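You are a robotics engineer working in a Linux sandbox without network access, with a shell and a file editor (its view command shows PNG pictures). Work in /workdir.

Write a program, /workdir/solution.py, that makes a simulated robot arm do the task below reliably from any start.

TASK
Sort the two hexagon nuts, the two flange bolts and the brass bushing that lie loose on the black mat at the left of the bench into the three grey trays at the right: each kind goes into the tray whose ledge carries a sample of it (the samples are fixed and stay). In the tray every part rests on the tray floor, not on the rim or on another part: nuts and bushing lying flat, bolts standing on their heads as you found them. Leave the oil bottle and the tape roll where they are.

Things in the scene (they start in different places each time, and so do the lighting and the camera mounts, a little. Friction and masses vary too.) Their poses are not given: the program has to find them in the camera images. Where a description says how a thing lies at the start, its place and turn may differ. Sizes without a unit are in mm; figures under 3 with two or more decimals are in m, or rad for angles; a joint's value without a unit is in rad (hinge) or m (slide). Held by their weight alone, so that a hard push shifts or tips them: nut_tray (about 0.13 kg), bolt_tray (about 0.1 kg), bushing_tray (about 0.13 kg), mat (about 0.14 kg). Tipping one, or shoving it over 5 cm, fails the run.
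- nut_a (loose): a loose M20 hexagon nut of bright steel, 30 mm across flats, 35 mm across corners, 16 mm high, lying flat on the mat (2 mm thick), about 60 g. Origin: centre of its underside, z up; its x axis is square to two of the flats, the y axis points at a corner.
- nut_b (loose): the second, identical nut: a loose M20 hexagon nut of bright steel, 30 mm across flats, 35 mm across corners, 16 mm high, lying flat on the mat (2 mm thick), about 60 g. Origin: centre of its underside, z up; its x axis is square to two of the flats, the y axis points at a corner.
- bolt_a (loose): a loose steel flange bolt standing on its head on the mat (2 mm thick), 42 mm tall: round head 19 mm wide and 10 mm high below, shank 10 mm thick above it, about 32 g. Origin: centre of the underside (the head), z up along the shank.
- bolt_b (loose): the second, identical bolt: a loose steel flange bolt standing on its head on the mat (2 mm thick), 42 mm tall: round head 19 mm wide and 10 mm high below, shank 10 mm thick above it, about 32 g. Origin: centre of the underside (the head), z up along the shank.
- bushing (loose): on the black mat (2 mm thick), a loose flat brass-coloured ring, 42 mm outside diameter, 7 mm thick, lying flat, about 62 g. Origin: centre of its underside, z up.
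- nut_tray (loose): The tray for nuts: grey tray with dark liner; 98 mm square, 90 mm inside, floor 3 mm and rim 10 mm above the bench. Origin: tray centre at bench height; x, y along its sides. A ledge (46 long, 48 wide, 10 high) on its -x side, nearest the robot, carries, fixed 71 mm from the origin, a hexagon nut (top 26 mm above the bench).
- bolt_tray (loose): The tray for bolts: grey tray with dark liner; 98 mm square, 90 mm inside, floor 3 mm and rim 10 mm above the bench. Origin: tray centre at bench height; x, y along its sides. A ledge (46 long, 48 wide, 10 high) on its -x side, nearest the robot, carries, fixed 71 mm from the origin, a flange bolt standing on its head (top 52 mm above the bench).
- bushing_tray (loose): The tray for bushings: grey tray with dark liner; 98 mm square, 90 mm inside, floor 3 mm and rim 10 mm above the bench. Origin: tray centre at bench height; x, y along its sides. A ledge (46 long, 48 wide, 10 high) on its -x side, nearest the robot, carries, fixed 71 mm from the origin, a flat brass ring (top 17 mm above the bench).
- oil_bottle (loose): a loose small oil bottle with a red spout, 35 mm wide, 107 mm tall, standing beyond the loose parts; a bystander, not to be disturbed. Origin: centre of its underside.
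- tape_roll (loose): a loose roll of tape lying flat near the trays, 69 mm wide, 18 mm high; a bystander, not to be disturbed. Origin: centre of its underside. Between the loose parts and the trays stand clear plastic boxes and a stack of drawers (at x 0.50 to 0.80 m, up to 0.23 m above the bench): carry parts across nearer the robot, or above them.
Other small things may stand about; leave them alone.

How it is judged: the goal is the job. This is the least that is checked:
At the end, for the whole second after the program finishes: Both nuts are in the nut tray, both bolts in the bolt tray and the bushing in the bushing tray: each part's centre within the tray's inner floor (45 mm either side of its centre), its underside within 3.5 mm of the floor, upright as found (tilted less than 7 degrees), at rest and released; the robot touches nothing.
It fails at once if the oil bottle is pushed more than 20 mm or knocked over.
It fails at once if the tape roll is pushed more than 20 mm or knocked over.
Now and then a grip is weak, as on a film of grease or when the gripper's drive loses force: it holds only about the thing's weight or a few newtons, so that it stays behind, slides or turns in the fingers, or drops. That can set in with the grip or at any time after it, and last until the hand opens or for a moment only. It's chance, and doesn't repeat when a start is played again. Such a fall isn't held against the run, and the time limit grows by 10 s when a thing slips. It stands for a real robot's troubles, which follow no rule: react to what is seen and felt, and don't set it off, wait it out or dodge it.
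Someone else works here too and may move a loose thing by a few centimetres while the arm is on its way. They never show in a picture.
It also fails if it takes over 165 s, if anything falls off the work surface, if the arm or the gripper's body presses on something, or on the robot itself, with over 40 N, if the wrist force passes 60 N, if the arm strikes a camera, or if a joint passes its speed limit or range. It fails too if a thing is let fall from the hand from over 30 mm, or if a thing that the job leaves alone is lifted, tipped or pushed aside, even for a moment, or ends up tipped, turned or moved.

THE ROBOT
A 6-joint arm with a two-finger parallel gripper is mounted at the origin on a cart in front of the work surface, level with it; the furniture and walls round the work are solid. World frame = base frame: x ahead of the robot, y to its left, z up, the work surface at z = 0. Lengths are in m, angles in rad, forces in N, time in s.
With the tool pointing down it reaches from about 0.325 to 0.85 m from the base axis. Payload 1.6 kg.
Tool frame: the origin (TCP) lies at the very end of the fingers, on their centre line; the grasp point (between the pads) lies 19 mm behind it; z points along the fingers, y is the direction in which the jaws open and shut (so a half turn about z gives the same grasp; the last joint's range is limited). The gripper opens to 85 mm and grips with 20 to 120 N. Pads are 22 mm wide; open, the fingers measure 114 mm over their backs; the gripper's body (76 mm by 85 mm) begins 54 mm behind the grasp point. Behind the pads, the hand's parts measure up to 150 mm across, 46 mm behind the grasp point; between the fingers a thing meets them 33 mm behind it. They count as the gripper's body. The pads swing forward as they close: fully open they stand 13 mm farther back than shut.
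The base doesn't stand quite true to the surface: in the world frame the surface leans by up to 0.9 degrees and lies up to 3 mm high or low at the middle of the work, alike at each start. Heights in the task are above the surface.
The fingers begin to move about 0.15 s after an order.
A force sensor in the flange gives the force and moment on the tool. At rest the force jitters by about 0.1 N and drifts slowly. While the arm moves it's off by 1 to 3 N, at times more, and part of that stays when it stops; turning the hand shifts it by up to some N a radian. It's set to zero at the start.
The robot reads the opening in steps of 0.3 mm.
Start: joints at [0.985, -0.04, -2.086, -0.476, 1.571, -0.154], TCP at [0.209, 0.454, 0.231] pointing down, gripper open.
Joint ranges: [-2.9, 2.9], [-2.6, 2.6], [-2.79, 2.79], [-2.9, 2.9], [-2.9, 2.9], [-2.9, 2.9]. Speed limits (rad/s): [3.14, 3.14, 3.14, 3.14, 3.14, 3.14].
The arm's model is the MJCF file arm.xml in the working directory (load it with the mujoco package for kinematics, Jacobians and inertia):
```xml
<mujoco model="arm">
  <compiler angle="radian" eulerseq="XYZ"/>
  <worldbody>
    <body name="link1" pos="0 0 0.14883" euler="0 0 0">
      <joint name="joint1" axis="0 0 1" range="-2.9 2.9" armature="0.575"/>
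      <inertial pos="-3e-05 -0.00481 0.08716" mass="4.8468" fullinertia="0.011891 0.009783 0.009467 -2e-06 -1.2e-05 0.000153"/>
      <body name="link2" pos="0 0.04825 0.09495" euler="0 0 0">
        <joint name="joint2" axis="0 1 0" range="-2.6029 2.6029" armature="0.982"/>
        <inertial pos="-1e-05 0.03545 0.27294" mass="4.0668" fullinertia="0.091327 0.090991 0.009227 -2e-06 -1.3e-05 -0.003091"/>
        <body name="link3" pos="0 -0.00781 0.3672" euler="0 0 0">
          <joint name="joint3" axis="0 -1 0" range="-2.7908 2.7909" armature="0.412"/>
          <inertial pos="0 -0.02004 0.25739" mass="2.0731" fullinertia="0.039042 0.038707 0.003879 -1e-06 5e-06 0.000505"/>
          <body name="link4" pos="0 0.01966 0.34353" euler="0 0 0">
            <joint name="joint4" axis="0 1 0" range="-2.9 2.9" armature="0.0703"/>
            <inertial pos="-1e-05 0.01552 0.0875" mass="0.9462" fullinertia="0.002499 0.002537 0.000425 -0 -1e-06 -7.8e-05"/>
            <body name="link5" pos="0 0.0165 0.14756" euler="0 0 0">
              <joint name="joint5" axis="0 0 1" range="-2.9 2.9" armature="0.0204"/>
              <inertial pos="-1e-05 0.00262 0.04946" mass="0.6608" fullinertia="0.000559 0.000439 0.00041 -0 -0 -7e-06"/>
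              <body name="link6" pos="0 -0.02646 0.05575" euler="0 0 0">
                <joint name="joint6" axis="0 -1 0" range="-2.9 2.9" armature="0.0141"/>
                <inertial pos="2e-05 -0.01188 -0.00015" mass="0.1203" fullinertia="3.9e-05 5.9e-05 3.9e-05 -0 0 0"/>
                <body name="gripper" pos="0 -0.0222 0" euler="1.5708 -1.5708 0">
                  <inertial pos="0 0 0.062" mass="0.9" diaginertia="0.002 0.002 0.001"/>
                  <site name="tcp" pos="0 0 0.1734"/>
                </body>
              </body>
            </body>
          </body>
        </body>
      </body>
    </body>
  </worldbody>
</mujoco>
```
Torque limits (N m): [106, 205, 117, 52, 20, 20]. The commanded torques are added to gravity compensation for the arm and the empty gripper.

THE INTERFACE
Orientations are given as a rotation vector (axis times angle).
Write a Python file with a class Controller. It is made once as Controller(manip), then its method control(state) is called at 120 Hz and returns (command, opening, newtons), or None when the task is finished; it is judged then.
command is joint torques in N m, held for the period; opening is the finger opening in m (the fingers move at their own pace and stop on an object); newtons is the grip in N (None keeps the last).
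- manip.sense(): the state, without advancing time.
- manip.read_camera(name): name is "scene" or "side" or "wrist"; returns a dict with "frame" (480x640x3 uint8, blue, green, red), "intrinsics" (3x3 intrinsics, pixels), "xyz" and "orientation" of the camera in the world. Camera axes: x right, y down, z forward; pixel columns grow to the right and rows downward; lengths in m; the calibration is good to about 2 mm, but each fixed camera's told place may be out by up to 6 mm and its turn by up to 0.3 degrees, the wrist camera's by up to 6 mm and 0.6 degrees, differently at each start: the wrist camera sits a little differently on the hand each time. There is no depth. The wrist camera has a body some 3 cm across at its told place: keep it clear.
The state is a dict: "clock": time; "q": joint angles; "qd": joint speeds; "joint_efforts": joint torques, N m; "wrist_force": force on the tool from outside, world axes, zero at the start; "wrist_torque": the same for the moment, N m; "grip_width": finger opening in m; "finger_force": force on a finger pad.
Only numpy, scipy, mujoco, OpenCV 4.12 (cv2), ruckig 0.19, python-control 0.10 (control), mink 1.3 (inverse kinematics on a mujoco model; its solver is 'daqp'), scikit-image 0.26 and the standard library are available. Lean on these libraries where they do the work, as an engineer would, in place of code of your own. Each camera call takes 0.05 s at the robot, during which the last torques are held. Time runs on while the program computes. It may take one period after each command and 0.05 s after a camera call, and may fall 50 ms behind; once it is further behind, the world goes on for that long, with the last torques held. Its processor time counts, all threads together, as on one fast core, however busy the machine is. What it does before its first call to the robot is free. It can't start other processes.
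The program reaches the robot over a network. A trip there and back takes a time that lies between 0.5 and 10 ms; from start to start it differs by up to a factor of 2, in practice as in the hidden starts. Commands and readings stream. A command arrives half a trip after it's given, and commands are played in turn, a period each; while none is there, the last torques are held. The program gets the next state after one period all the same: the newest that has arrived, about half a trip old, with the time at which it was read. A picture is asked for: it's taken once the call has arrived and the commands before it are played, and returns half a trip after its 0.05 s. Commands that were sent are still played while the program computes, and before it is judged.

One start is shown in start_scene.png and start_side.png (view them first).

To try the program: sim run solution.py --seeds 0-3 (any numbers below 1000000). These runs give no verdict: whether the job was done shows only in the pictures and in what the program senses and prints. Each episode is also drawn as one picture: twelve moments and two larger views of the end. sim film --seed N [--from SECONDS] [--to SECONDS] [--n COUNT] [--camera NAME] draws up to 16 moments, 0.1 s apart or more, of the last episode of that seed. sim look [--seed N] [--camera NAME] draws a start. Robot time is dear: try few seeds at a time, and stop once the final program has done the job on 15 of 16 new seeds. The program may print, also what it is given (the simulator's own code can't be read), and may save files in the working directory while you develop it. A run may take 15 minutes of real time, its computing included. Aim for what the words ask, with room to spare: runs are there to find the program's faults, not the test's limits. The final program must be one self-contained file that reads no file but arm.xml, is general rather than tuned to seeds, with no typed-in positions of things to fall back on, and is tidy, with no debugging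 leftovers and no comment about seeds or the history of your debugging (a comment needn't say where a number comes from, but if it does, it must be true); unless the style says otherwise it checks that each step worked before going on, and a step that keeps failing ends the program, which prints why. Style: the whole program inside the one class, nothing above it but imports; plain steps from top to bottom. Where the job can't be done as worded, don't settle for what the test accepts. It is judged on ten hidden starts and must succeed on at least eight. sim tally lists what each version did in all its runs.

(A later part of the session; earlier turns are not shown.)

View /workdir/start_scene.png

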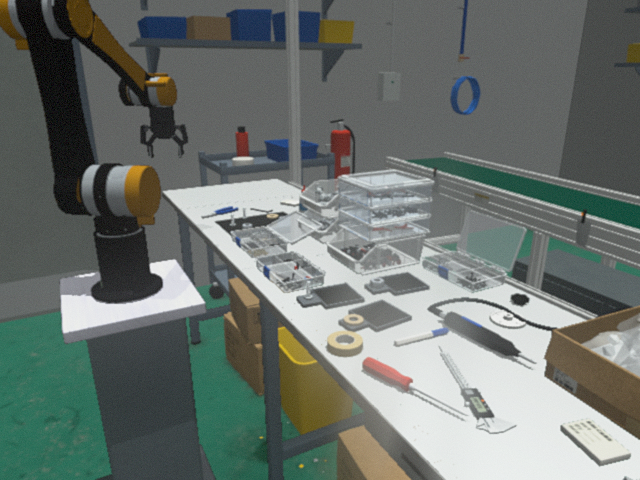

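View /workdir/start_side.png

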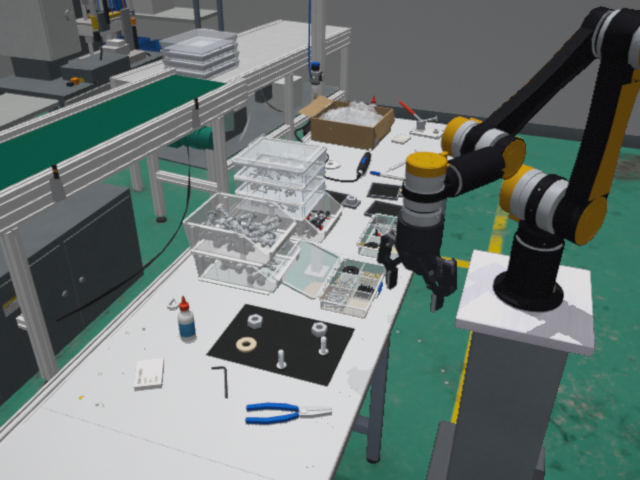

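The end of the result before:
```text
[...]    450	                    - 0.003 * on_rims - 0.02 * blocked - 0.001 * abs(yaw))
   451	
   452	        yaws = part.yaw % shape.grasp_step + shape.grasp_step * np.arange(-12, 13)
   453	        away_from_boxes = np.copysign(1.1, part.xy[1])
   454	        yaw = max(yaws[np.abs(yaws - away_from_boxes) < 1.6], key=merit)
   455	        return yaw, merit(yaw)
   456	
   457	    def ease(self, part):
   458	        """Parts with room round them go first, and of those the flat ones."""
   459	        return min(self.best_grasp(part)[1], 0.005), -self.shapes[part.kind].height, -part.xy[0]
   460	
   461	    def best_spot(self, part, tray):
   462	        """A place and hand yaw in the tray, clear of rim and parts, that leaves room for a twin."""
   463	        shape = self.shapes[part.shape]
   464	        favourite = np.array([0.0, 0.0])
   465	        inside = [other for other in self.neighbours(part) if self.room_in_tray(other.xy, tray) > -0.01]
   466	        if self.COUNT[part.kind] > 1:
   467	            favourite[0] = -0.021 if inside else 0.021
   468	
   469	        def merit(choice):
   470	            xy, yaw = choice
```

```bash
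cd /workdir; PYTHONPATH=dev python3 - <<'E'
from ed import *
rep("""        yield from self.travel(np.r_[self.tray_hints.mean(0) - [0.02, 0], 0.31, 0, 0, 0])
""","""        middle = (self.tray_hints.min(0) + self.tray_hints.max(0)) / 2
        yield from self.travel(np.r_[middle - [0.015, 0], 0.31, 0, 0, 0])
""")
span("        trays = []\n        for fit in sorted","                trays.append(fit)",'''        fits = [self.find(view, "tray", hint, 0.06, lift=0) for hint in hints]
        trays = []
        for fit in sorted(fits, key=self.margin, reverse=True):
            is_new = all(self.room_in_tray(fit.xy, tray) < -0.04 for tray in trays)
            if is_new and fit.score > 0.3 and len(trays) < len(self.COUNT):
''')
rep("""        if not (yield from self.move(np.r_[spot, z + 0.008, self.pose[3:]], speed=0.06, touch=7)):
            yield from self.move(np.r_[spot, z - 0.005, self.pose[3:]], speed=0.015, touch=4)
        self.check_grip(part)
""","""        yield from self.move(np.r_[spot, z + 0.008, self.pose[3:]], speed=0.06, touch=6)
        yield from self.move(np.r_[spot, z - 0.005, self.pose[3:]], speed=0.015, touch=4)
        self.check_grip(part)
        if self.pose[2] > z + 0.028:
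            raise self.Failed(f"the {part.kind} met something on the way down")
""")
rep("""        heading = np.arctan2(spot[1], spot[0]) - np.pi / 2
""","""        heading = self.square_to_arm(spot)
""")
rep("""        yield from self.move(np.r_[part.xy, part.z + 0.06, part.yaw""","""        if abs(part.yaw - self.square_to_arm(part.xy)) > 0.5:
            raise self.Failed(f"the {part.shape} has rolled round")
        yield from self.move(np.r_[part.xy, part.z + 0.06, part.yaw""")
rep("""    def bench(self""","""    @staticmethod
    def square_to_arm(xy):
        return np.arctan2(xy[1], xy[0]) - np.pi / 2

    def bench(self""")
rep("""        self.held_width = self.lost_at = None
        self.blocked_yaws = []
""","""        self.held_width = None  # finger opening on the part in the hand
        self.lost_at = None  # where the TCP was when that part slipped out
        self.blocked_yaws = []  # hand yaws at which the fingers could not get round the part
        self.state = self.pose = self.q_goal = self.tray_hints = None
""")
rep("""    def picture_lane(self):
""",'''    def picture_lane(self):
        """Keep a picture of the way across, to compare with if a part is dropped there."""
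''')
rep("""            rivals = [self.find(view, name, part.xy, 0.055 if on_dark else 0.015, lift, others) for name in self.postures(part)]
            seen = max([rival for rival in rivals if rival.score > seen.score + 0.08] or [seen], key=lambda fit: fit.score)
""","""            reach = 0.055 if on_dark else 0.015
            rival = max((self.find(view, name, part.xy, reach, lift, others) for name in self.postures(part)),
                        key=lambda fit: fit.score)
            if rival.score > seen.score + 0.08:
                seen = rival
""")
rep("# an outline that matches this well is not mistaken","# an outline that matches this well is taken without looking further")
save()
E
cat dev/x2.py > dev/x3.py; cat >> dev/x3.py <<'E'
    def sort_all(s):
        if not hasattr(s,'done') and abs(s.views[0]['xyz'][0]-.114013)<1e-5:
            s.done=1; s.plan=[]; p=s.parts[1]; sh=s.shapes['nut']
            for q in s.parts:
                if q is not p: yield from s.insist(s.sort_part,q)
            yield from s.pick(p); spot=s.mat[:2]+[-.03,.03]; h=s.square_to_arm(spot)
            yield from s.move(np.r_[spot,.08,h+np.pi/6,0,0]); p.z=s.bench(spot)+.002; yield from s.set_down(p,spot,p.z+.002)
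            s.opening=.056; yield from s.move(np.r_[spot,.07,h,-.9,0]); yield from s.move(np.r_[spot,p.z+.012,h,-.9,0],speed=.05)
            yield from s.grip(p,.0346); yield from s.rise(.05); yield from s.move(np.r_[s.pose[:4],.67,0]); yield from s.set_down(p,spot,p.z+.014); p.lost=True
        yield from W.sort_all(s)
E
awk 'length>120{print FILENAME": "FNR": "length}' solution.py; dev/go 7,8,12,14 dev/x3.py
```

```text
solution.py: 463: 121
solution.py: 489: 123
solution.py: 595: 121
solution.py: 663: 122
solution.py: 672: 130
solution.py: 676: 130
solution.py: 725: 126
seed 7: ran (137.46 s, 7.36 s of it while the program computed)
  peaks (forces smoothed over 0.04 s; joint_speed as a share of its limit): {'wrist_N': 6.88, 'joint_speed': 0.65}
  printed:
    samples 1.52 vs 1.17; trays 0.56; parts 0.71; hints 3
    INJECT at y=0.38 t=28.9
    29.7 s, sort_part: the nut slipped out of the fingers
    30.4 s, sort_part: the nut does not lie as it did
      found nut at [0.375  0.3883] lift 2.0 score 0.70 t=36.4
    61.1 s, sort_part: the bolt does not lie as it did
    INJECT at y=-0.14 t=82.6
    83.4 s, sort_part: the bolt slipped out of the fingers
      found toppled bolt at [ 0.3638 -0.3047] lift 4.0 score 0.57 t=87.8
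    91.9 s, sort_part: the fingers met something beside the bolt
    All five parts were seen upright in their trays.
    weak at [ 28.9  82.6 105.8]
    dev/r_92747.pkl mount [ 2.9705  0.6903  3.4211  6.2366 -5.5673  5.7494] mat [6.4549 9.7307 5.7809]
    16s grip bushing w39.1 F[-2. -1.  4.] | rel h4.0 | 28s grip nut w29.0 F[-1. -0.  4.] | 40s grip nut w29.2 F[-1. -0.  4.] | rel h6.2 | 52s grip nut w29.2 F[0. 0. 2.] | rel h6.1 | 65s grip bolt w13.7 F[-1. -0.  1.] | rel h4.1 | 73s grip bolt w6.9 F[-1. -1.  1.] | rel h26.9 | 80s grip bolt w8.4 F[-0.  0.  2.] | 97s grip bolt w6.3 F[1. 1. 2.] | rel h10.8 | 106s grip bolt w7.1 F[-0. -0. -1.] | rel h27.6 | 113s grip bolt w8.4 F[-1. -0.  2.] | rel h17.5 | 125s grip bolt w8.1 F[-1.  0.  1.] | rel h17.6
    bushing [ 0.7 -1. ] 0.78; nut [-19.6  -0.6] 0.71; nut [22.  -0.6] 0.75; bolt [-20.4  -1.8] 0.77; bolt [22.  -1.8] 0.79; 
seed 8: ran (120.23 s, 14.55 s of it while the program computed)
  peaks (forces smoothed over 0.04 s; joint_speed as a share of its limit): {'wrist_N': 15.92, 'joint_speed': 0.65}; upsets: ['nut_tray was moved 16 mm at 18.5 s']
  printed:
    samples 1.38 vs 1.07; trays 0.56; parts 0.63; hints 3
    INJECT at y=0.16 t=29.6
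    30.4 s, sort_part: the nut slipped out of the fingers
      found nut at [ 0.4553 -0.0099] lift -0.0 score 0.44 t=44.4
    INJECT at y=-0.13 t=73.5
    74.3 s, sort_part: the bolt slipped out of the fingers
      found toppled bolt at [ 0.4594 -0.1293] lift -0.2 score 0.36 t=80.1
    87.8 s, sort_part: the bolt does not stay in one place
    89.5 s, sort_part: the toppled bolt does not lie as it did
      found toppled bolt at [ 0.4591 -0.13  ] lift 0.0 score 0.38 t=94.3
    102.4 s, sort_part: the fingers met something beside the bolt
    107.3 s, sort_part: the fingers met something beside the bolt
    113.6 s, sort_part: the fingers met something beside the bolt
    118.7 s, sort_part: the fingers met something beside the bolt
    Giving up: sort_part keeps failing: the fingers met something beside the bolt
    weak at [29.6 73.5]
    dev/r_119593.pkl mount [ 2.6491 -1.2458  3.121   1.7064 -4.738  -5.6541] mat [ 6.2735 10.2347  6.4577]
    16s grip bushing w38.9 F[-2.  0.  2.] | rel h4.4 | 28s grip nut w29.2 F[-1. -0.  6.] | 49s grip nut w29.0 F[ 1.  1. -1.] | rel h5.7 | 60s grip nut w29.2 F[-1. -1.  2.] | rel h6.6 | 71s grip bolt w8.4 F[-1. -0.  3.]
    bushing [-0.4  0.3] 0.79; nut [22.8 -0.8] 0.75; nut [-19.6  -0.8] 0.75; toppled bolt [-205.1  190.9] 0.35; bolt [-58.8 633.5] 0.76; 
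seed 12: ran (128.02 s, 3.75 s of it while the program computed)
  peaks (forces smoothed over 0.04 s; joint_speed as a share of its limit): {'wrist_N': 9.49, 'joint_speed': 0.65}
  printed:
    samples 1.62 vs 1.18; trays 0.55; parts 0.71; hints 3
    41.0 s, sort_part: the bolt slipped out of the fingers
      found toppled nut at [0.4605 0.404 ] lift 2.0 score 0.70 t=96.5
    All five parts were seen upright in their trays.
    weak at [40.4 45.7]
    dev/r_114013.pkl mount [ 0.0967  1.2863  6.5024  1.2146  3.7778 -1.3736] mat [ 6.4442 12.7163 -2.8837]
    16s grip bushing w38.6 F[-2. -0.  2.] | rel h3.9 | 28s grip nut w29.2 F[-0.  1.  2.] | rel h6.6 | 40s grip bolt w8.4 F[-0. -0.  1.] | 46s grip bolt w8.4 F[-0.  0.  1.] | rel h14.0 | 68s grip bolt w8.4 F[-1.  0.  2.] | rel h17.5 | 81s grip nut w29.0 F[-0. -0.  3.] | rel h4.7 | 88s grip nut w29.2 F[-4.  1.  8.] | rel h18.8 | 101s grip nut w32.3 F[-3. -3.  9.] | rel h8.9 | 109s grip nut w31.5 F[-1. -3.  8.] | rel h16.0 | 116s grip nut w29.0 F[-1.  0.  2.] | rel h6.5
    bushing [ 0.8 -0.3] 0.79; nut [-20.2  -0.9] 0.75; nut [21.  -0.7] 0.77; bolt [21.  0.] 0.78; bolt [-20.3  -1.2] 0.75; 
seed 14: ran (113.95 s, 3.89 s of it while the program computed)
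  peaks (forces smoothed over 0.04 s; joint_speed as a share of its limit): {'wrist_N': 10.5, 'joint_speed': 0.65}
  printed:
    samples 1.47 vs 1.10; trays 0.49; parts 0.64; hints 3
    16.9 s, sort_part: the bushing slipped out of the fingers
    INJECT at y=-0.17 t=23.1
    23.9 s, sort_part: the bushing slipped out of the fingers
      found bushing at [ 0.4457 -0.2651] lift 3.0 score 0.71 t=27.2
    INJECT at y=-0.06 t=59.0
    59.8 s, sort_part: the bolt slipped out of the fingers
      found toppled bolt at [ 0.4059 -0.1817] lift 8.0 score 0.41 t=65.7
    69.3 s, sort_part: the fingers met something beside the bolt
    All five parts were seen upright in their trays.
    weak at [16.6 23.1 59. ]
    dev/r_123856.pkl mount [-1.7397 -2.9374  2.2332 -2.6954  3.3629 -0.4836] mat [ 6.5889 12.9974 -3.0148]
    16s grip bushing w38.9 F[-1. -1.  4.] | 21s grip bushing w38.6 F[-1. -1.  4.] | 33s grip nut w29.0 F[-0.  1.  2.] | rel h6.9 | 45s grip nut w29.0 F[-2. -1.  6.] | rel h6.7 | 57s grip bolt w8.4 F[-1.  0.  1.] | 74s grip bolt w7.6 F[-0. -1.  2.] | rel h8.6 | 83s grip bolt w6.9 F[-0. -1.  1.] | rel h26.3 | 91s grip bolt w8.4 F[-0.  0.  2.] | rel h17.8 | 102s grip bolt w8.4 F[0. 0. 1.] | rel h17.7
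    bushing [-2.9 22.2] 0.76; nut [21.4 -0.2] 0.74; nut [-21.2  -0.7] 0.72; bolt [20.9 -1.2] 0.77; bolt [-20.   -1.3] 0.71; 
seed 7 drawn, picture: /workdir/pics/film_37_7.png
seed 8 drawn, picture: /workdir/pics/film_37_8.png
seed 12 drawn, picture: /workdir/pics/film_37_12.png
seed 14 drawn, picture: /workdir/pics/film_37_14.png
4 run
```

```bash
cd /workdir; PYTHONPATH=dev python3 - <<'E'
from ed import *
import ast,ed
a=ast.dump(ast.parse(ed.t))
rep("0.012) - np.maximum(overhang - 0.015, 0) @ [0.2, 0.2, 0.05]","0.012)\n                    - np.maximum(overhang - 0.015, 0) @ [0.2, 0.2, 0.05]")
rep("return room - 0.01 * np.linalg.norm(xy - tray.xy - self.turned(favourite, tray.yaw)) - 0.001 * (yaw - tray.yaw)","return (room - 0.01 * np.linalg.norm(xy - tray.xy - self.turned(favourite, tray.yaw))\n                    - 0.001 * (yaw - tray.yaw))")
rep("s), fit[:6]) for s in","s), fit[:6])\n                         for s in")
rep("                free &= np.linalg.norm(places - other.xy, axis=1) > 0.8 * (shape.radius + self.shapes[other.shape].radius)","                free &= (np.linalg.norm(places - other.xy, axis=1)\n                         > 0.8 * (shape.radius + self.shapes[other.shape].radius))")
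rep("self.bench(centre) + lift, shape.yaws","self.bench(centre) + lift,\n                               shape.yaws")
rep("yaws = best.yaw + (shape.yaws[1] - shape.yaws[0]) * np.linspace(-1, 1, 5) if len(shape.yaws) > 1 else shape.yaws","yaws = (best.yaw + (shape.yaws[1] - shape.yaws[0]) * np.linspace(-1, 1, 5)\n                if len(shape.yaws) > 1 else shape.yaws)")
rep("return changed[row, column] & (places[:, 0] > self.NEAREST_X) | (np.linalg.norm(places - suspect, axis=1) < 0.015)","return ((changed[row, column] & (places[:, 0] > self.NEAREST_X))\n                    | (np.linalg.norm(places - suspect, axis=1) < 0.015))")
assert a==ast.dump(ast.parse(ed.t)); save()
E
sed -n '495,$p' solution.py; md5sum solution.py; sim run solution.py --seeds 1001-1004 | tee dev/f1.txt
```

```text
                    for x in grid for y in grid for turn in (0, np.pi / 2)), key=merit)

    # ------------------------------------------------------------------ seeing

    def make_shapes(self):
        """How each thing looks in each posture, and how it is gripped.

        Convex solids and holes give the outline, which is tried at yaws and believed from fair_score up.
        The fingers grip it at one of its handles (distance along its x axis, width there), with their tips
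        between grip_height and highest_grip, turned from its yaw by a multiple of grasp_step.
        """
        def ring(radius, *heights, corners=24):
            angles = np.arange(corners) * 2 * np.pi / corners
            return np.array([[radius * np.cos(a), radius * np.sin(a), z] for z in heights for a in angles])

        def box(x0, x1, half, *heights):
            return np.array([[x, y, z] for z in heights for x, y in ((x0, -half), (x1, -half), (x1, half), (x0, half))])

        def toppled(solids, length, axis_height, droop):
            turn = Rotation.from_euler("zy", [90, 90 + droop], degrees=True)
            return [turn.apply(solid - [0, 0, length / 2 + self.OFF_CENTRE]) + [0, 0, axis_height] for solid in solids]

        nut = [ring(0.0173, 0, 0.016, corners=6)]
        bolt = [np.vstack([ring(0.005, 0), ring(0.0095, 0.0055, 0.0075)]), ring(0.0048, 0.005, 0.042)]
        tray = [box(-0.049, 0.049, 0.049, 0, self.TRAY_RIM), box(-0.095, -0.045, 0.024, 0, self.TRAY_RIM)]
        return {
            "nut": Record(
                kind="nut", solids=nut, holes=[ring(0.008, 0.016)], height=0.016, radius=0.0175,
                yaws=np.radians(np.arange(0, 60, 5)), fair_score=0.36,
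                handles=[(0, 0.030)], grip_height=0.002, highest_grip=0.0135, grasp_step=np.pi / 3),
            "toppled nut": Record(
                kind="nut", solids=toppled(nut, 0.016, 0.015, 0), holes=[], height=0.030, radius=0.020,
                yaws=np.radians(np.arange(-135, 45, 7.5)), fair_score=0.45,
                handles=[(0, 0.0346)], grip_height=0.006, highest_grip=0.015, grasp_step=np.pi),
            "bushing": Record(
                kind="bushing", solids=[ring(0.021, 0, 0.007)], holes=[ring(0.009, 0.007)], height=0.007, radius=0.021,
                yaws=[0.0], fair_score=0.36,
                handles=[(0, 0.042)], grip_height=-0.0005, highest_grip=0.0055, grasp_step=np.pi / 12),
            "bolt": Record(
                kind="bolt", solids=bolt, holes=[], height=0.042, radius=0.012,
                yaws=[0.0], fair_score=0.36,
                handles=[(0, 0.010)], grip_height=0.013, highest_grip=0.035, grasp_step=np.pi / 12),
            "toppled bolt": Record(
                kind="bolt", solids=toppled(bolt, 0.042, 0.007, 7), holes=[], height=0.012, radius=0.022,
                yaws=np.radians(np.arange(-180, 180, 7.5)), fair_score=0.31,
                handles=[(-0.017, 0.019), (0, 0.010)], grip_height=0.002, highest_grip=0.012, grasp_step=np.pi),
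            "tray": Record(
                kind="tray", solids=tray, holes=[box(-0.044, 0.044, 0.044, self.TRAY_FLOOR)], height=self.TRAY_RIM,
                radius=0.049, yaws=np.radians(np.arange(-32, 33, 4)), fair_score=0.25),
        }

    def look(self, name="wrist"):
        yield from self.wait(0.15)
        yield self.command(np.zeros(6))  # joint friction holds the arm while the program computes
        picture = self.manip.read_camera(name)
        return Record(frame=picture["frame"], log_blue_red=np.log(np.float32(picture["frame"][..., ::2]) + 60),
                      intrinsics=np.array(picture["intrinsics"]), xyz=np.array(picture["xyz"]),
                      turn=Rotation.from_rotvec(picture["orientation"]).as_matrix(), on_wrist=name == "wrist")

    def camera(self, view, mount=None):
        """The camera's place, and the matrix from world directions to pixels."""
        mount = (self.mount if mount is None else mount) * view.on_wrist
        turn = view.turn @ cv2.Rodrigues(mount[3:])[0]
        return view.xyz + view.turn @ mount[:3], view.intrinsics @ turn.T

    def project(self, view, points, mount=None):
        eye, matrix = self.camera(view, mount)
        rays = (points - eye) @ matrix.T
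        return rays[:, :2] / rays[:, 2:]

    def top_view(self, view, image, corner, z, size, step):
        """The image resampled on a level plane: columns run along x and rows along y from corner."""
        eye, matrix = self.camera(view)
        plane = np.c_[[step, 0, 0], [0, step, 0], np.r_[corner, z] - eye]
        return cv2.warpPerspective(image, matrix @ plane, (size, size), borderMode=cv2.BORDER_REPLICATE,
                                   flags=cv2.INTER_LINEAR | cv2.WARP_INVERSE_MAP)

    def dark_patches(self, view, side, level, width):
        """Rectangles round the grey patches on one side (1 left, -1 right) darker than level times the bench."""
        corner, step = np.array([self.NEAREST_X, 0.4 * side - 0.26]), 0.002
        top = self.top_view(view, cv2.blur(view.frame, (3, 3)), corner, 0, 260, step)
        top = top / np.percentile(top, 75, axis=(0, 1))
        dark = np.uint8((top.mean(2) < level) & (np.ptp(top, axis=2) < 0.12))
        outlines, _ = cv2.findContours(dark, cv2.RETR_EXTERNAL, cv2.CHAIN_APPROX_SIMPLE)
        cv2.drawContours(dark, outlines, -1, 1, cv2.FILLED)
        wide = cv2.morphologyEx(dark, cv2.MORPH_OPEN, np.ones((round(width / step) | 1,) * 2), borderValue=0)
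        patches = []
        for outline in cv2.findContours(wide, cv2.RETR_EXTERNAL, cv2.CHAIN_APPROX_SIMPLE)[0]:
            centre, sides, degrees = cv2.minAreaRect(outline)
            patches.append(Record(xy=corner + step * np.array(centre), sides=step * np.array(sides),
                                  yaw=np.radians(degrees), fill=cv2.contourArea(outline) / np.prod(sides)))
        return patches

    @staticmethod
    def mat_points(mat, spots):
        return (spots * mat[6:]) @ cv2.Rodrigues(mat[3:6])[0].T[:2] + mat[:3]

    def mat_edges(self, view, fit, reach):
        """For spots along the mat's border, the sharpest dark-to-bright step within reach pixels."""
        outward = np.repeat([[1, 0], [-1, 0], [0, 1], [0, -1]], 20, axis=0)
        along = outward @ [[0, 1], [-1, 0]]
        spots = outward + along * np.tile(np.linspace(-0.9, 0.9, 20), 4)[:, None]
        pixels, ahead = (self.project(view, self.mat_points(fit[6:], s), fit[:6])
                         for s in (spots, spots + 0.01 * along))
        normals = (ahead - pixels) @ [[0, 1], [-1, 0]]
        normals /= np.linalg.norm(normals, axis=1, keepdims=True)
        offsets = np.arange(-reach, reach, 0.125)
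        lines = pixels[:, None] + offsets[:, None] * normals[:, None]
        grey = cv2.GaussianBlur(np.float32(cv2.cvtColor(view.frame, cv2.COLOR_BGR2GRAY)), (0, 0), 0.8)
        profile = map_coordinates(grey, [lines[..., 1], lines[..., 0]], mode="nearest")
        rise = profile[:, 8:] - profile[:, :-8]
        pixels = pixels + offsets[rise.argmax(1) + 4, None] * normals
        u, v = pixels.T
        clear_of_fingers = (v < 295) | ((u > 190) & (u < 360) & (v < 400))
        good = (rise.max(1) > 10) & (v > 4) & clear_of_fingers
        return spots[good], pixels[good], normals[good]

    def edge_field(self, view, corner, z, size, step):
        """Edge strength (0 to 1) times the doubled edge angle's cosine and sine: blind to shading."""
        top = cv2.GaussianBlur(self.top_view(view, view.log_blue_red, corner, z, size, step), (0, 0), 0.9)
        gx, gy = (cv2.Sobel(top, cv2.CV_32F, *order, scale=1 / 8) for order in ((1, 0), (0, 1)))
        cos, sin = ((term[..., 0] + term[..., 1]) / 2 for term in (gx * gx - gy * gy, 2 * gx * gy))
        strength = np.sqrt(cv2.magnitude(cos, sin))
        scale = (strength + 1e-6) * (cv2.dilate(strength, np.ones((5, 5))) + 0.012)
        return cv2.merge([cos / scale, sin / scale])

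    def template(self, shape, eye, yaw, half, step):
        """The edge field a shape would give on the plane of its top, seen from eye (relative to its base)."""
        def pixels(points):
            xy = self.turned(points[:, :2], yaw)
            xy = eye[:2] + (xy - eye[:2]) * (eye[2] - shape.height) / (eye[2] - points[:, 2:])
            return np.int32(np.round(((xy / step + half) * 3 + 1) * 16))

        size = 2 * half + 1
        mask = np.zeros((3 * size, 3 * size), np.uint8)
        for solid in shape.solids:
            cv2.fillConvexPoly(mask, cv2.convexHull(pixels(solid)), 255, shift=4)
        for hole in shape.holes:
            cv2.fillConvexPoly(mask, pixels(hole), 0, shift=4)
        mask = cv2.GaussianBlur(np.float32(cv2.resize(mask, (size, size), interpolation=cv2.INTER_AREA)), (3, 3), 0.5)
        gx, gy = cv2.Scharr(mask, cv2.CV_32F, 1, 0), cv2.Scharr(mask, cv2.CV_32F, 0, 1)
        strength = cv2.magnitude(gx, gy)
        scale = (strength + 1e-6) * strength.sum()
        return cv2.merge([(gx * gx - gy * gy) / scale, 2 * gx * gy / scale])

    def match(self, view, name, centre, reach, z, yaws, step, allowed=None):
        """The best fit of a shape with its base at height z within a square round centre."""
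        shape = self.shapes[name]
        best = Record(shape=name, kind=shape.kind, xy=centre, z=z, yaw=0.0, score=0.0, lost=False)
        shifts = int(np.ceil(reach / step))
        places = centre + step * (np.indices((2 * shifts + 1,) * 2).T - shifts).reshape(-1, 2)
        free = allowed(places) if allowed else True
        if not np.any(free):
            return best
        eye = self.camera(view)[0] - np.r_[centre, z]
        extent = max(np.linalg.norm(solid[:, :2], axis=1).max() for solid in shape.solids)
        half = int((extent + shape.height * np.abs(eye[:2]).max() / eye[2]) / step) + 4
        field = self.edge_field(view, centre - (half + shifts) * step, z + shape.height, 2 * (half + shifts) + 1, step)
        for yaw in yaws:
            scores = cv2.matchTemplate(field, self.template(shape, eye, yaw, half, step), cv2.TM_CCORR).ravel() * free
            if scores.max() > best.score:
                best.xy, best.yaw, best.score = places[scores.argmax()], yaw, scores.max()
        return best

    def find(self, view, name, centre, reach, lift=MAT_TOP, others=(), within=None):
        """Search for a shape lying lift above the bench, in tiles small enough to share one perspective."""
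        def allowed(places):
            free = within(places) if within else np.ones(len(places), bool)
            for other in others:
                if shape.holes and other.shape != name:
                    continue  # a flat part may have landed on top of another kind
                free &= (np.linalg.norm(places - other.xy, axis=1)
                         > 0.8 * (shape.radius + self.shapes[other.shape].radius))
            return free

        shape = self.shapes[name]
        distance = view.xyz[2] - lift
        pixel = distance / view.intrinsics[0, 0]
        coarse = max(pixel, shape.radius / 25)
        tiles = int(np.ceil(reach * shape.height / (0.003 * distance)))
        offsets = (2 * np.arange(tiles) + 1 - tiles) * reach / tiles
        best = max((self.match(view, name, centre + [x, y], reach / tiles, self.bench(centre) + lift,
                               shape.yaws, coarse, allowed)
                    for x in offsets for y in offsets), key=lambda fit: fit.score)
        yaws = (best.yaw + (shape.yaws[1] - shape.yaws[0]) * np.linspace(-1, 1, 5)
                if len(shape.yaws) > 1 else shape.yaws)
        for _ in range(2):
            best = self.match(view, name, best.xy, 0.003, self.bench(best.xy) + lift, yaws, max(0.8 * pixel, coarse / 2), allowed)
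            yaws = [best.yaw]
        return best

    def locate(self, view, part, least_score):
        """Update a part from a view: first where it was, then round about and in any posture."""
        lift, others = part.z - self.bench(part.xy), self.neighbours(part)
        seen = self.find(view, part.shape, part.xy, 0.006, lift, others)
        if seen.score < self.SURE_SCORE:
            on_dark = self.on_mat(part.xy) or any(self.room_in_tray(part.xy, tray) > 0 for tray in self.trays.values())
            reach = 0.055 if on_dark else 0.015
            rival = max((self.find(view, name, part.xy, reach, lift, others) for name in self.postures(part)),
                        key=lambda fit: fit.score)
            if rival.score > seen.score + 0.08:
                seen = rival
        if seen.score > least_score:
            vars(part).update(vars(seen))
        return seen.score > least_score

    def confirm(self, view, part):
        posture = part.shape
        part.lost = not self.locate(view, part, 0.45 if self.beyond_mat(part.xy) < -0.02 else 0.25)
        if part.lost or part.shape != posture:
            raise self.Failed(f"the {posture} does not lie as it did")

    def locate_tray(self, view, tray):
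        """Update a tray from a view; the parts in it go along."""
        seen = self.find(view, "tray", tray.xy, 0.06, lift=0)
        if self.margin(seen) < 0:
            return False
        for part in self.parts:
            if self.room_in_tray(part.xy, tray) > 0:
                part.xy = seen.xy + self.turned(part.xy - tray.xy, seen.yaw - tray.yaw)
        vars(tray).update(vars(seen))
        return True

    def changes(self, before, after, centre, suspect):
        """A test for places that lie near the suspect place or near a difference between two views."""
        size, step = 500, 0.001
        corner = centre - size * step / 2
        old, new = (self.top_view(view, np.float32(view.frame), corner, self.bench(centre) + 0.012, size, step)
                    for view in (before, after))
        new *= np.median(old[::4, ::4] / (new[::4, ::4] + 1))
        slack = np.ones((3, 3))
        differs = np.maximum(new - cv2.dilate(old, slack), cv2.erode(old, slack) - new).max(2) > 14
        changed = cv2.blur(np.float32(differs), (31, 31)) > 0.04

        def test(places):
            column, row = np.clip((places - corner) / step, 0, size - 1).astype(int).T
            return ((changed[row, column] & (places[:, 0] > self.NEAREST_X))
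                    | (np.linalg.norm(places - suspect, axis=1) < 0.015))

        return test

    # ------------------------------------------------------------------ moving

    def tcp(self):
        self.data.qpos[:] = self.state["q"]
        mujoco.mj_kinematics(self.model, self.data)
        site = self.data.site("tcp")
        return site.xpos.copy(), site.xmat.reshape(3, 3).copy()

    def joints_for(self, pose, q):
        turn = Rotation.from_euler("ZYX", pose[3:]).as_matrix() * [1, -1, -1]
        self.ik_task.set_target(mink.SE3.from_rotation_and_translation(mink.SO3.from_matrix(turn), pose[:3]))
        self.ik_state.update(q)
        for _ in range(20):
            change = mink.solve_ik(self.ik_state, [self.ik_task], 1.0, "daqp", 1e-8, limits=[])
            self.ik_state.integrate_inplace(change, 1.0)
            if np.any(np.abs(self.ik_state.q) > self.model.jnt_range[:, 1] - 0.03):
                break
            if np.abs(change).max() < 1e-3:
                return self.ik_state.q
        raise self.Failed(f"the hand cannot reach {np.round(pose, 2)}")

    def travel(self, pose):
        """Go to a pose at a safe height, by the lane if the way leads past the boxes."""
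        yield from self.rise(self.CLEAR)
        via = []
        if abs(pose[1] - self.pose[1]) > 0.15:
            via = np.linspace(self.pose, pose, 6)[1:-1]
            via[:, 0] = self.LANE_X
            via[:, 1] = np.repeat([self.pose[1], pose[1]], 2)
        yield from self.move(pose, via, speed=0.6 if self.held_width else 0.8)

    def rise(self, height):
        z = self.bench(self.pose[:2]) + height
        if z > self.pose[2] + 0.001:
            yield from self.move(np.r_[self.pose[:2], z, self.pose[3:]], speed=0.2)

    def move(self, pose, via=(), speed=0.4, touch=None):
        """Follow a Bezier curve to pose. With touch, stop and return True on that much upward force.

        The hand slows down while its grip feels weak, so that a part is not flung, and stops if the part is gone.
        """
        curve = BPoly(np.array([self.pose, *via, pose])[:, None], [0, 1])
        knots = np.linspace(0, 1, 7 + 3 * len(via))
        joints = [self.q_goal]
        for knot in knots[1:]:
            joints.append(self.joints_for(curve(knot), joints[-1]))
        path = CubicSpline(knots, joints)
        radians = max(np.abs(path(knots, 1)).max(), 1e-3)
        metres = max(np.linalg.norm(curve(knots, 1)[:, :3], axis=1).max(), 1e-4)
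        top_rate = min(2.0 / radians, speed / metres)
        timer, plan, step = ruckig.Ruckig(1, self.DT), ruckig.InputParameter(1), ruckig.OutputParameter(1)
        plan.current_position, plan.target_position = [0.0], [1.0]
        plan.max_acceleration = [min(6.0 / radians, 1.5 / metres)]
        plan.max_jerk = [10 * plan.max_acceleration[0]]

        force = start_force = np.array(self.state["wrist_force"])
        result = ruckig.Result.Working
        while result == ruckig.Result.Working:
            weak = self.held_width and self.state["finger_force"] < self.GRIP_FORCE / 2
            plan.max_velocity = [top_rate * (0.3 if weak else 1)]
            if self.held_width and self.lost_at is not None:
                plan.control_interface = ruckig.ControlInterface.Velocity
            result = timer.update(plan, step)
            step.pass_to_input(plan)
            s, rate, gain = step.new_position[0], step.new_velocity[0], step.new_acceleration[0]
            self.pose, self.q_goal = curve(s), path(s)
            yield self.servo(path(s, 1) * rate, path(s, 2) * rate**2 + path(s, 1) * gain)
            force = force + 0.4 * (self.state["wrist_force"] - force)
            if touch and force[2] - start_force[2] > touch:
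                return True
            if np.linalg.norm(force) > np.linalg.norm(start_force) + 25:
                raise self.Failed("the hand bumped into something")
        return False

    def wait(self, seconds):
        for _ in range(round(seconds / self.DT)):
            yield self.servo(np.zeros(6), np.zeros(6))

    def wait_for_fingers(self):
        yield from self.wait(0.25)
        for _ in range(15):
            width = self.state["grip_width"]
            yield from self.wait(0.1)
            if abs(self.state["grip_width"] - width) < 0.0005:
                return

    def servo(self, speed, acceleration):
        """PID on the joints, with inertia and friction fed forward. Notes where a held part is lost."""
        if self.held_width and self.lost_at is None and self.state["grip_width"] < self.held_width - 0.005:
            self.lost_at = self.tcp()[0]
        self.data.qpos[:], self.data.qvel[:], self.data.qacc[:] = self.q_goal, speed, acceleration
        mujoco.mj_inverse(self.model, self.data)
        error = self.q_goal - self.state["q"] - self.DT * speed
        self.integral = np.clip(self.integral + 4 * self.KP * error * self.DT, -self.DRY_FRICTION, self.DRY_FRICTION)
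        sliding = np.clip(speed / 0.01 + 0.6 * np.tanh(error / 0.001), -1, 1)
        return self.command(self.data.qfrc_inverse + self.DRY_FRICTION * sliding + self.VISCOUS_FRICTION * speed
                            + self.KP * error + self.KD * (speed - self.state["qd"]) + self.integral)

    def command(self, torques):
        return torques, self.opening, self.GRIP_FORCE
564d63ee1a4f5b9ce8d34f5eff93785a  solution.py
seed 1001: ran (75.88 s, 0.88 s of it while the program computed)
  peaks (forces smoothed over 0.04 s; joint_speed as a share of its limit): {'wrist_N': 7.17, 'joint_speed': 0.65}; upsets: ['nut_tray was moved 31 mm at 19.0 s']
  printed:
    All five parts were seen upright in their trays.
seed 1002: ran (86.69 s, 1.67 s of it while the program computed)
  peaks (forces smoothed over 0.04 s; joint_speed as a share of its limit): {'wrist_N': 6.42, 'joint_speed': 0.65}
  printed:
    41.4 s, sort_part: the nut slipped out of the fingers
    All five parts were seen upright in their trays.
seed 1003: ran (75.73 s, 1.61 s of it while the program computed)
  peaks (forces smoothed over 0.04 s; joint_speed as a share of its limit): {'wrist_N': 7.07, 'joint_speed': 0.65}; upsets: ['nut_tray was moved 34 mm at 12.4 s']
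  printed:
    All five parts were seen upright in their trays.
seed 1004: ran (76.43 s, 1.42 s of it while the program computed)
  peaks (forces smoothed over 0.04 s; joint_speed as a share of its limit): {'wrist_N': 7.43, 'joint_speed': 0.65}; upsets: ['nut_tray was moved 32 mm at 18.9 s']
  printed:
    All five parts were seen upright in their trays.
seed 1001 drawn, picture: /workdir/pics/film_41_1001.png
seed 1002 drawn, picture: /workdir/pics/film_41_1002.png
seed 1003 drawn, picture: /workdir/pics/film_41_1003.png
seed 1004 drawn, picture: /workdir/pics/film_41_1004.png
4 run
```

```bash
cd /workdir; sim run solution.py --seeds 1005-1008 | tee dev/f2.txt
```

View /workdir/pics/film_41_1002.png

```text
seed 1005: ran (78.94 s, 1.13 s of it while the program computed)
  peaks (forces smoothed over 0.04 s; joint_speed as a share of its limit): {'wrist_N': 6.15, 'joint_speed': 0.65}
  printed:
    52.4 s, sort_part: the bolt slipped out of the fingers
    All five parts were seen upright in their trays.
seed 1006: ran (96.47 s, 0.99 s of it while the program computed)
  peaks (forces smoothed over 0.04 s; joint_speed as a share of its limit): {'wrist_N': 7.11, 'joint_speed': 0.66}; upsets: ['nut_tray was moved 27 mm at 18.6 s']
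  printed:
    All five parts were seen upright in their trays.
seed 1007: ran (81.03 s, 0.86 s of it while the program computed)
  peaks (forces smoothed over 0.04 s; joint_speed as a share of its limit): {'wrist_N': 6.76, 'joint_speed': 0.65}; upsets: ['nut_tray was moved 19 mm at 10.3 s']
  printed:
    16.4 s, sort_part: the bushing slipped out of the fingers
    66.1 s, sort_part: the bolt slipped out of the fingers
    All five parts were seen upright in their trays.
seed 1008: ran (75.52 s, 0.93 s of it while the program computed)
  peaks (forces smoothed over 0.04 s; joint_speed as a share of its limit): {'wrist_N': 13.96, 'joint_speed': 0.66}; upsets: ['nut_tray was moved 19 mm at 12.2 s']
  printed:
    All five parts were seen upright in their trays.
seed 1005 drawn, picture: /workdir/pics/film_45_1005.png
seed 1006 drawn, picture: /workdir/pics/film_45_1006.png
seed 1007 drawn, picture: /workdir/pics/film_45_1007.png
seed 1008 drawn, picture: /workdir/pics/film_45_1008.png
4 run
```

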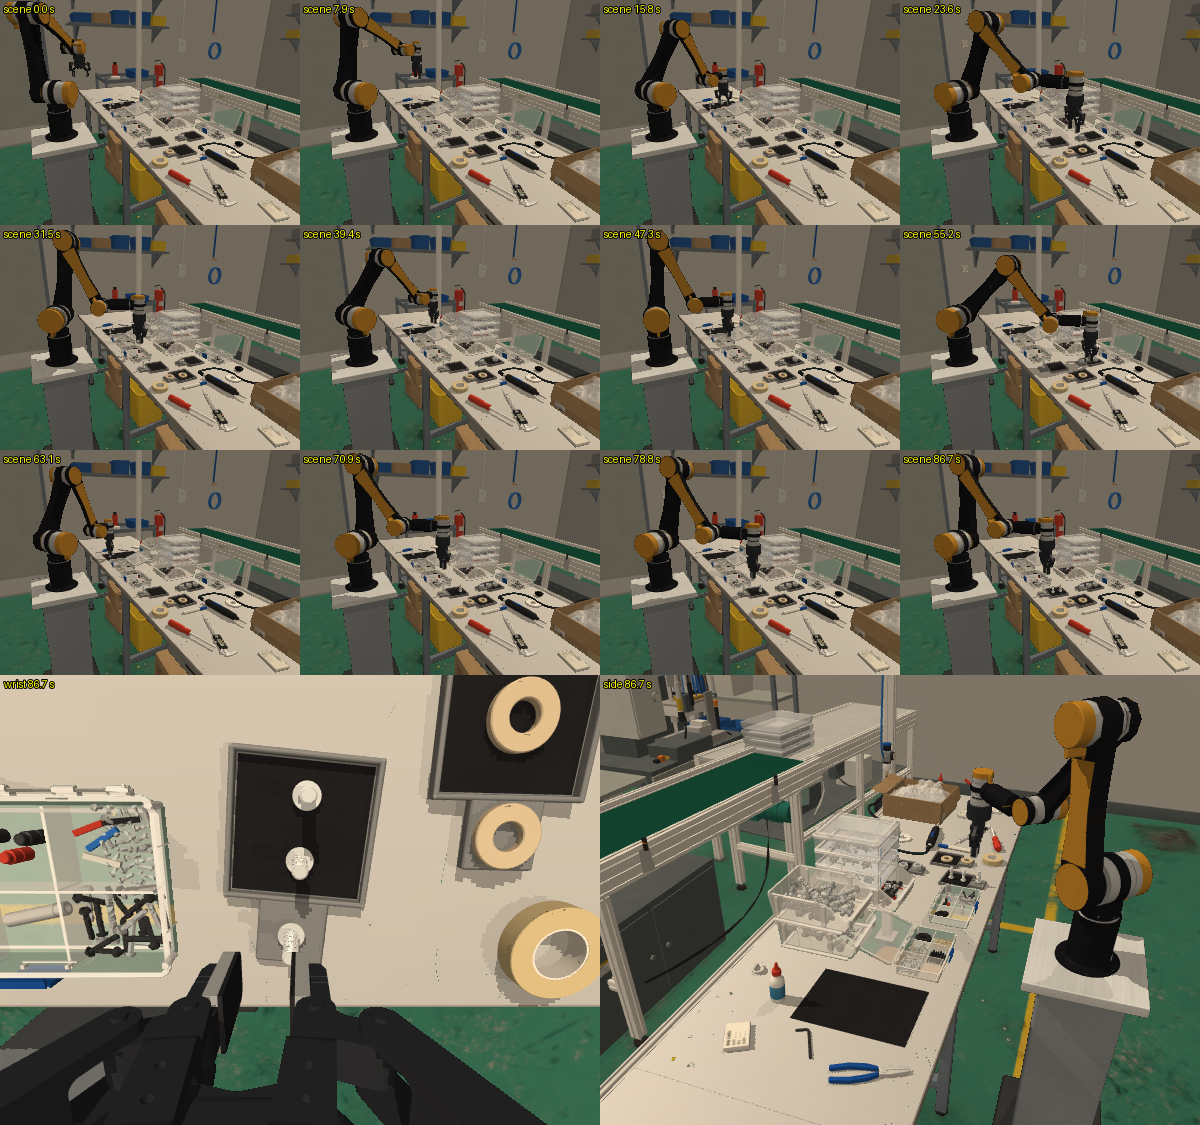

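```bash
cd /workdir; sim run solution.py --seeds 1009-1012 | tee dev/f3.txt; sim run solution.py --seeds 1013-1016 | tee dev/f4.txt
```

```text
seed 1009: ran (80.41 s, 1.14 s of it while the program computed)
  peaks (forces smoothed over 0.04 s; joint_speed as a share of its limit): {'wrist_N': 9.26, 'joint_speed': 0.65}; upsets: ['nut_tray was moved 32 mm at 18.6 s']
  printed:
    41.5 s, sort_part: the nut slipped out of the fingers
    All five parts were seen upright in their trays.
seed 1010: ran (74.75 s, 1.45 s of it while the program computed)
  peaks (forces smoothed over 0.04 s; joint_speed as a share of its limit): {'wrist_N': 9.19, 'joint_speed': 0.65}
  printed:
    All five parts were seen upright in their trays.
seed 1011: ran (79.77 s, 1.11 s of it while the program computed)
  peaks (forces smoothed over 0.04 s; joint_speed as a share of its limit): {'wrist_N': 5.83, 'joint_speed': 0.65}; upsets: ['nut_tray was moved 32 mm at 18.1 s']
  printed:
    52.3 s, sort_part: the bolt slipped out of the fingers
    All five parts were seen upright in their trays.
seed 1012: ran (77.77 s, 1.53 s of it while the program computed)
  peaks (forces smoothed over 0.04 s; joint_speed as a share of its limit): {'wrist_N': 4.65, 'joint_speed': 0.65}
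  printed:
    39.7 s, sort_part: the nut slipped out of the fingers
    All five parts were seen upright in their trays.
seed 1009 drawn, picture: /workdir/pics/film_49_1009.png
seed 1010 drawn, picture: /workdir/pics/film_49_1010.png
seed 1011 drawn, picture: /workdir/pics/film_49_1011.png
seed 1012 drawn, picture: /workdir/pics/film_49_1012.png
4 run
seed 1013: ran (77.1 s, 1.3 s of it while the program computed)
  peaks (forces smoothed over 0.04 s; joint_speed as a share of its limit): {'wrist_N': 7.38, 'joint_speed': 0.65}; upsets: ['nut_tray was moved 30 mm at 19.2 s']
  printed:
    All five parts were seen upright in their trays.
seed 1014: ran (75.09 s, 1.08 s of it while the program computed)
  peaks (forces smoothed over 0.04 s; joint_speed as a share of its limit): {'wrist_N': 6.33, 'joint_speed': 0.66}
  printed:
    All five parts were seen upright in their trays.
seed 1015: ran (76.23 s, 0.97 s of it while the program computed)
  peaks (forces smoothed over 0.04 s; joint_speed as a share of its limit): {'wrist_N': 9.04, 'joint_speed': 0.65}; upsets: ['nut_tray was moved 29 mm at 18.7 s']
  printed:
    All five parts were seen upright in their trays.
seed 1016: ran (75.84 s, 0.76 s of it while the program computed)
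  peaks (forces smoothed over 0.04 s; joint_speed as a share of its limit): {'wrist_N': 10.07, 'joint_speed': 0.65}; upsets: ['nut_tray was moved 24 mm at 18.4 s']
  printed:
    All five parts were seen upright in their trays.
seed 1013 drawn, picture: /workdir/pics/film_53_1013.png
seed 1014 drawn, picture: /workdir/pics/film_53_1014.png
seed 1015 drawn, picture: /workdir/pics/film_53_1015.png
seed 1016 drawn, picture: /workdir/pics/film_53_1016.png
4 run
```

```bash
cd /workdir; cat > dev/ends.py <<'E'
import re,subprocess,cv2,numpy as np
ims=[]
for s,t in re.findall(r'seed (\d+): ran \(([\d.]+) s',''.join(open('dev/f%d.txt'%i).read() for i in (1,2,3,4))):
    t=float(t); o=subprocess.run(f'sim film --seed {s} --from {t-3.9} --to {t-1.0} --n 3 --camera wrist',shell=True,capture_output=True,text=True).stdout
    im=cv2.imread(o.split('picture: ')[1].strip()); im=im[:,:np.nonzero(im.std((0,2))>1)[0].max()+1]
    im=cv2.resize(im,(960,240)); cv2.putText(im,s,(5,230),0,.7,(0,255,0),2); ims.append(im)
cv2.imwrite('dev/v.png',np.vstack([np.hstack(ims[i:i+2]) for i in range(0,16,2)]))
E
python3 dev/ends.py; md5sum solution.py; sim tally | tail -8
```

View /workdir/dev/v.png

```text
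564d63ee1a4f5b9ce8d34f5eff93785a  solution.py
version 6, dev/run.py: 4 runs, on seeds 2-5; peak wrist force 11 N, highest fall 0 mm, largest shift of a thing to be left alone 0 mm
version 7, dev/run.py: 1 runs, on seeds 5; peak wrist force 9 N, highest fall 24 mm, largest shift of a thing to be left alone 0 mm
version 8, dev/run.py: 4 runs, on seeds 6-9; peak wrist force 13 N, highest fall 45 mm, largest shift of a thing to be left alone 0 mm
version 9, dev/run.py: 4 runs, on seeds 6-9; peak wrist force 15 N, highest fall 64 mm, largest shift of a thing to be left alone 0 mm
version 10, dev/run.py: 8 runs, on seeds 10-17; peak wrist force 3 N, highest fall 0 mm, largest shift of a thing to be left alone 0 mm
version 11, dev/run.py: 4 runs, on seeds 10-13; peak wrist force 10 N, highest fall 1 mm, largest shift of a thing to be left alone 0 mm
version 12, dev/run.py: 4 runs, on seeds 7-8,12,14; peak wrist force 16 N, highest fall 48 mm, largest shift of a thing to be left alone 0 mm
version 13, solution.py as it stands: 16 runs, on seeds 1001-1016; peak wrist force 14 N, highest fall 0 mm, largest shift of a thing to be left alone 0 mm
```

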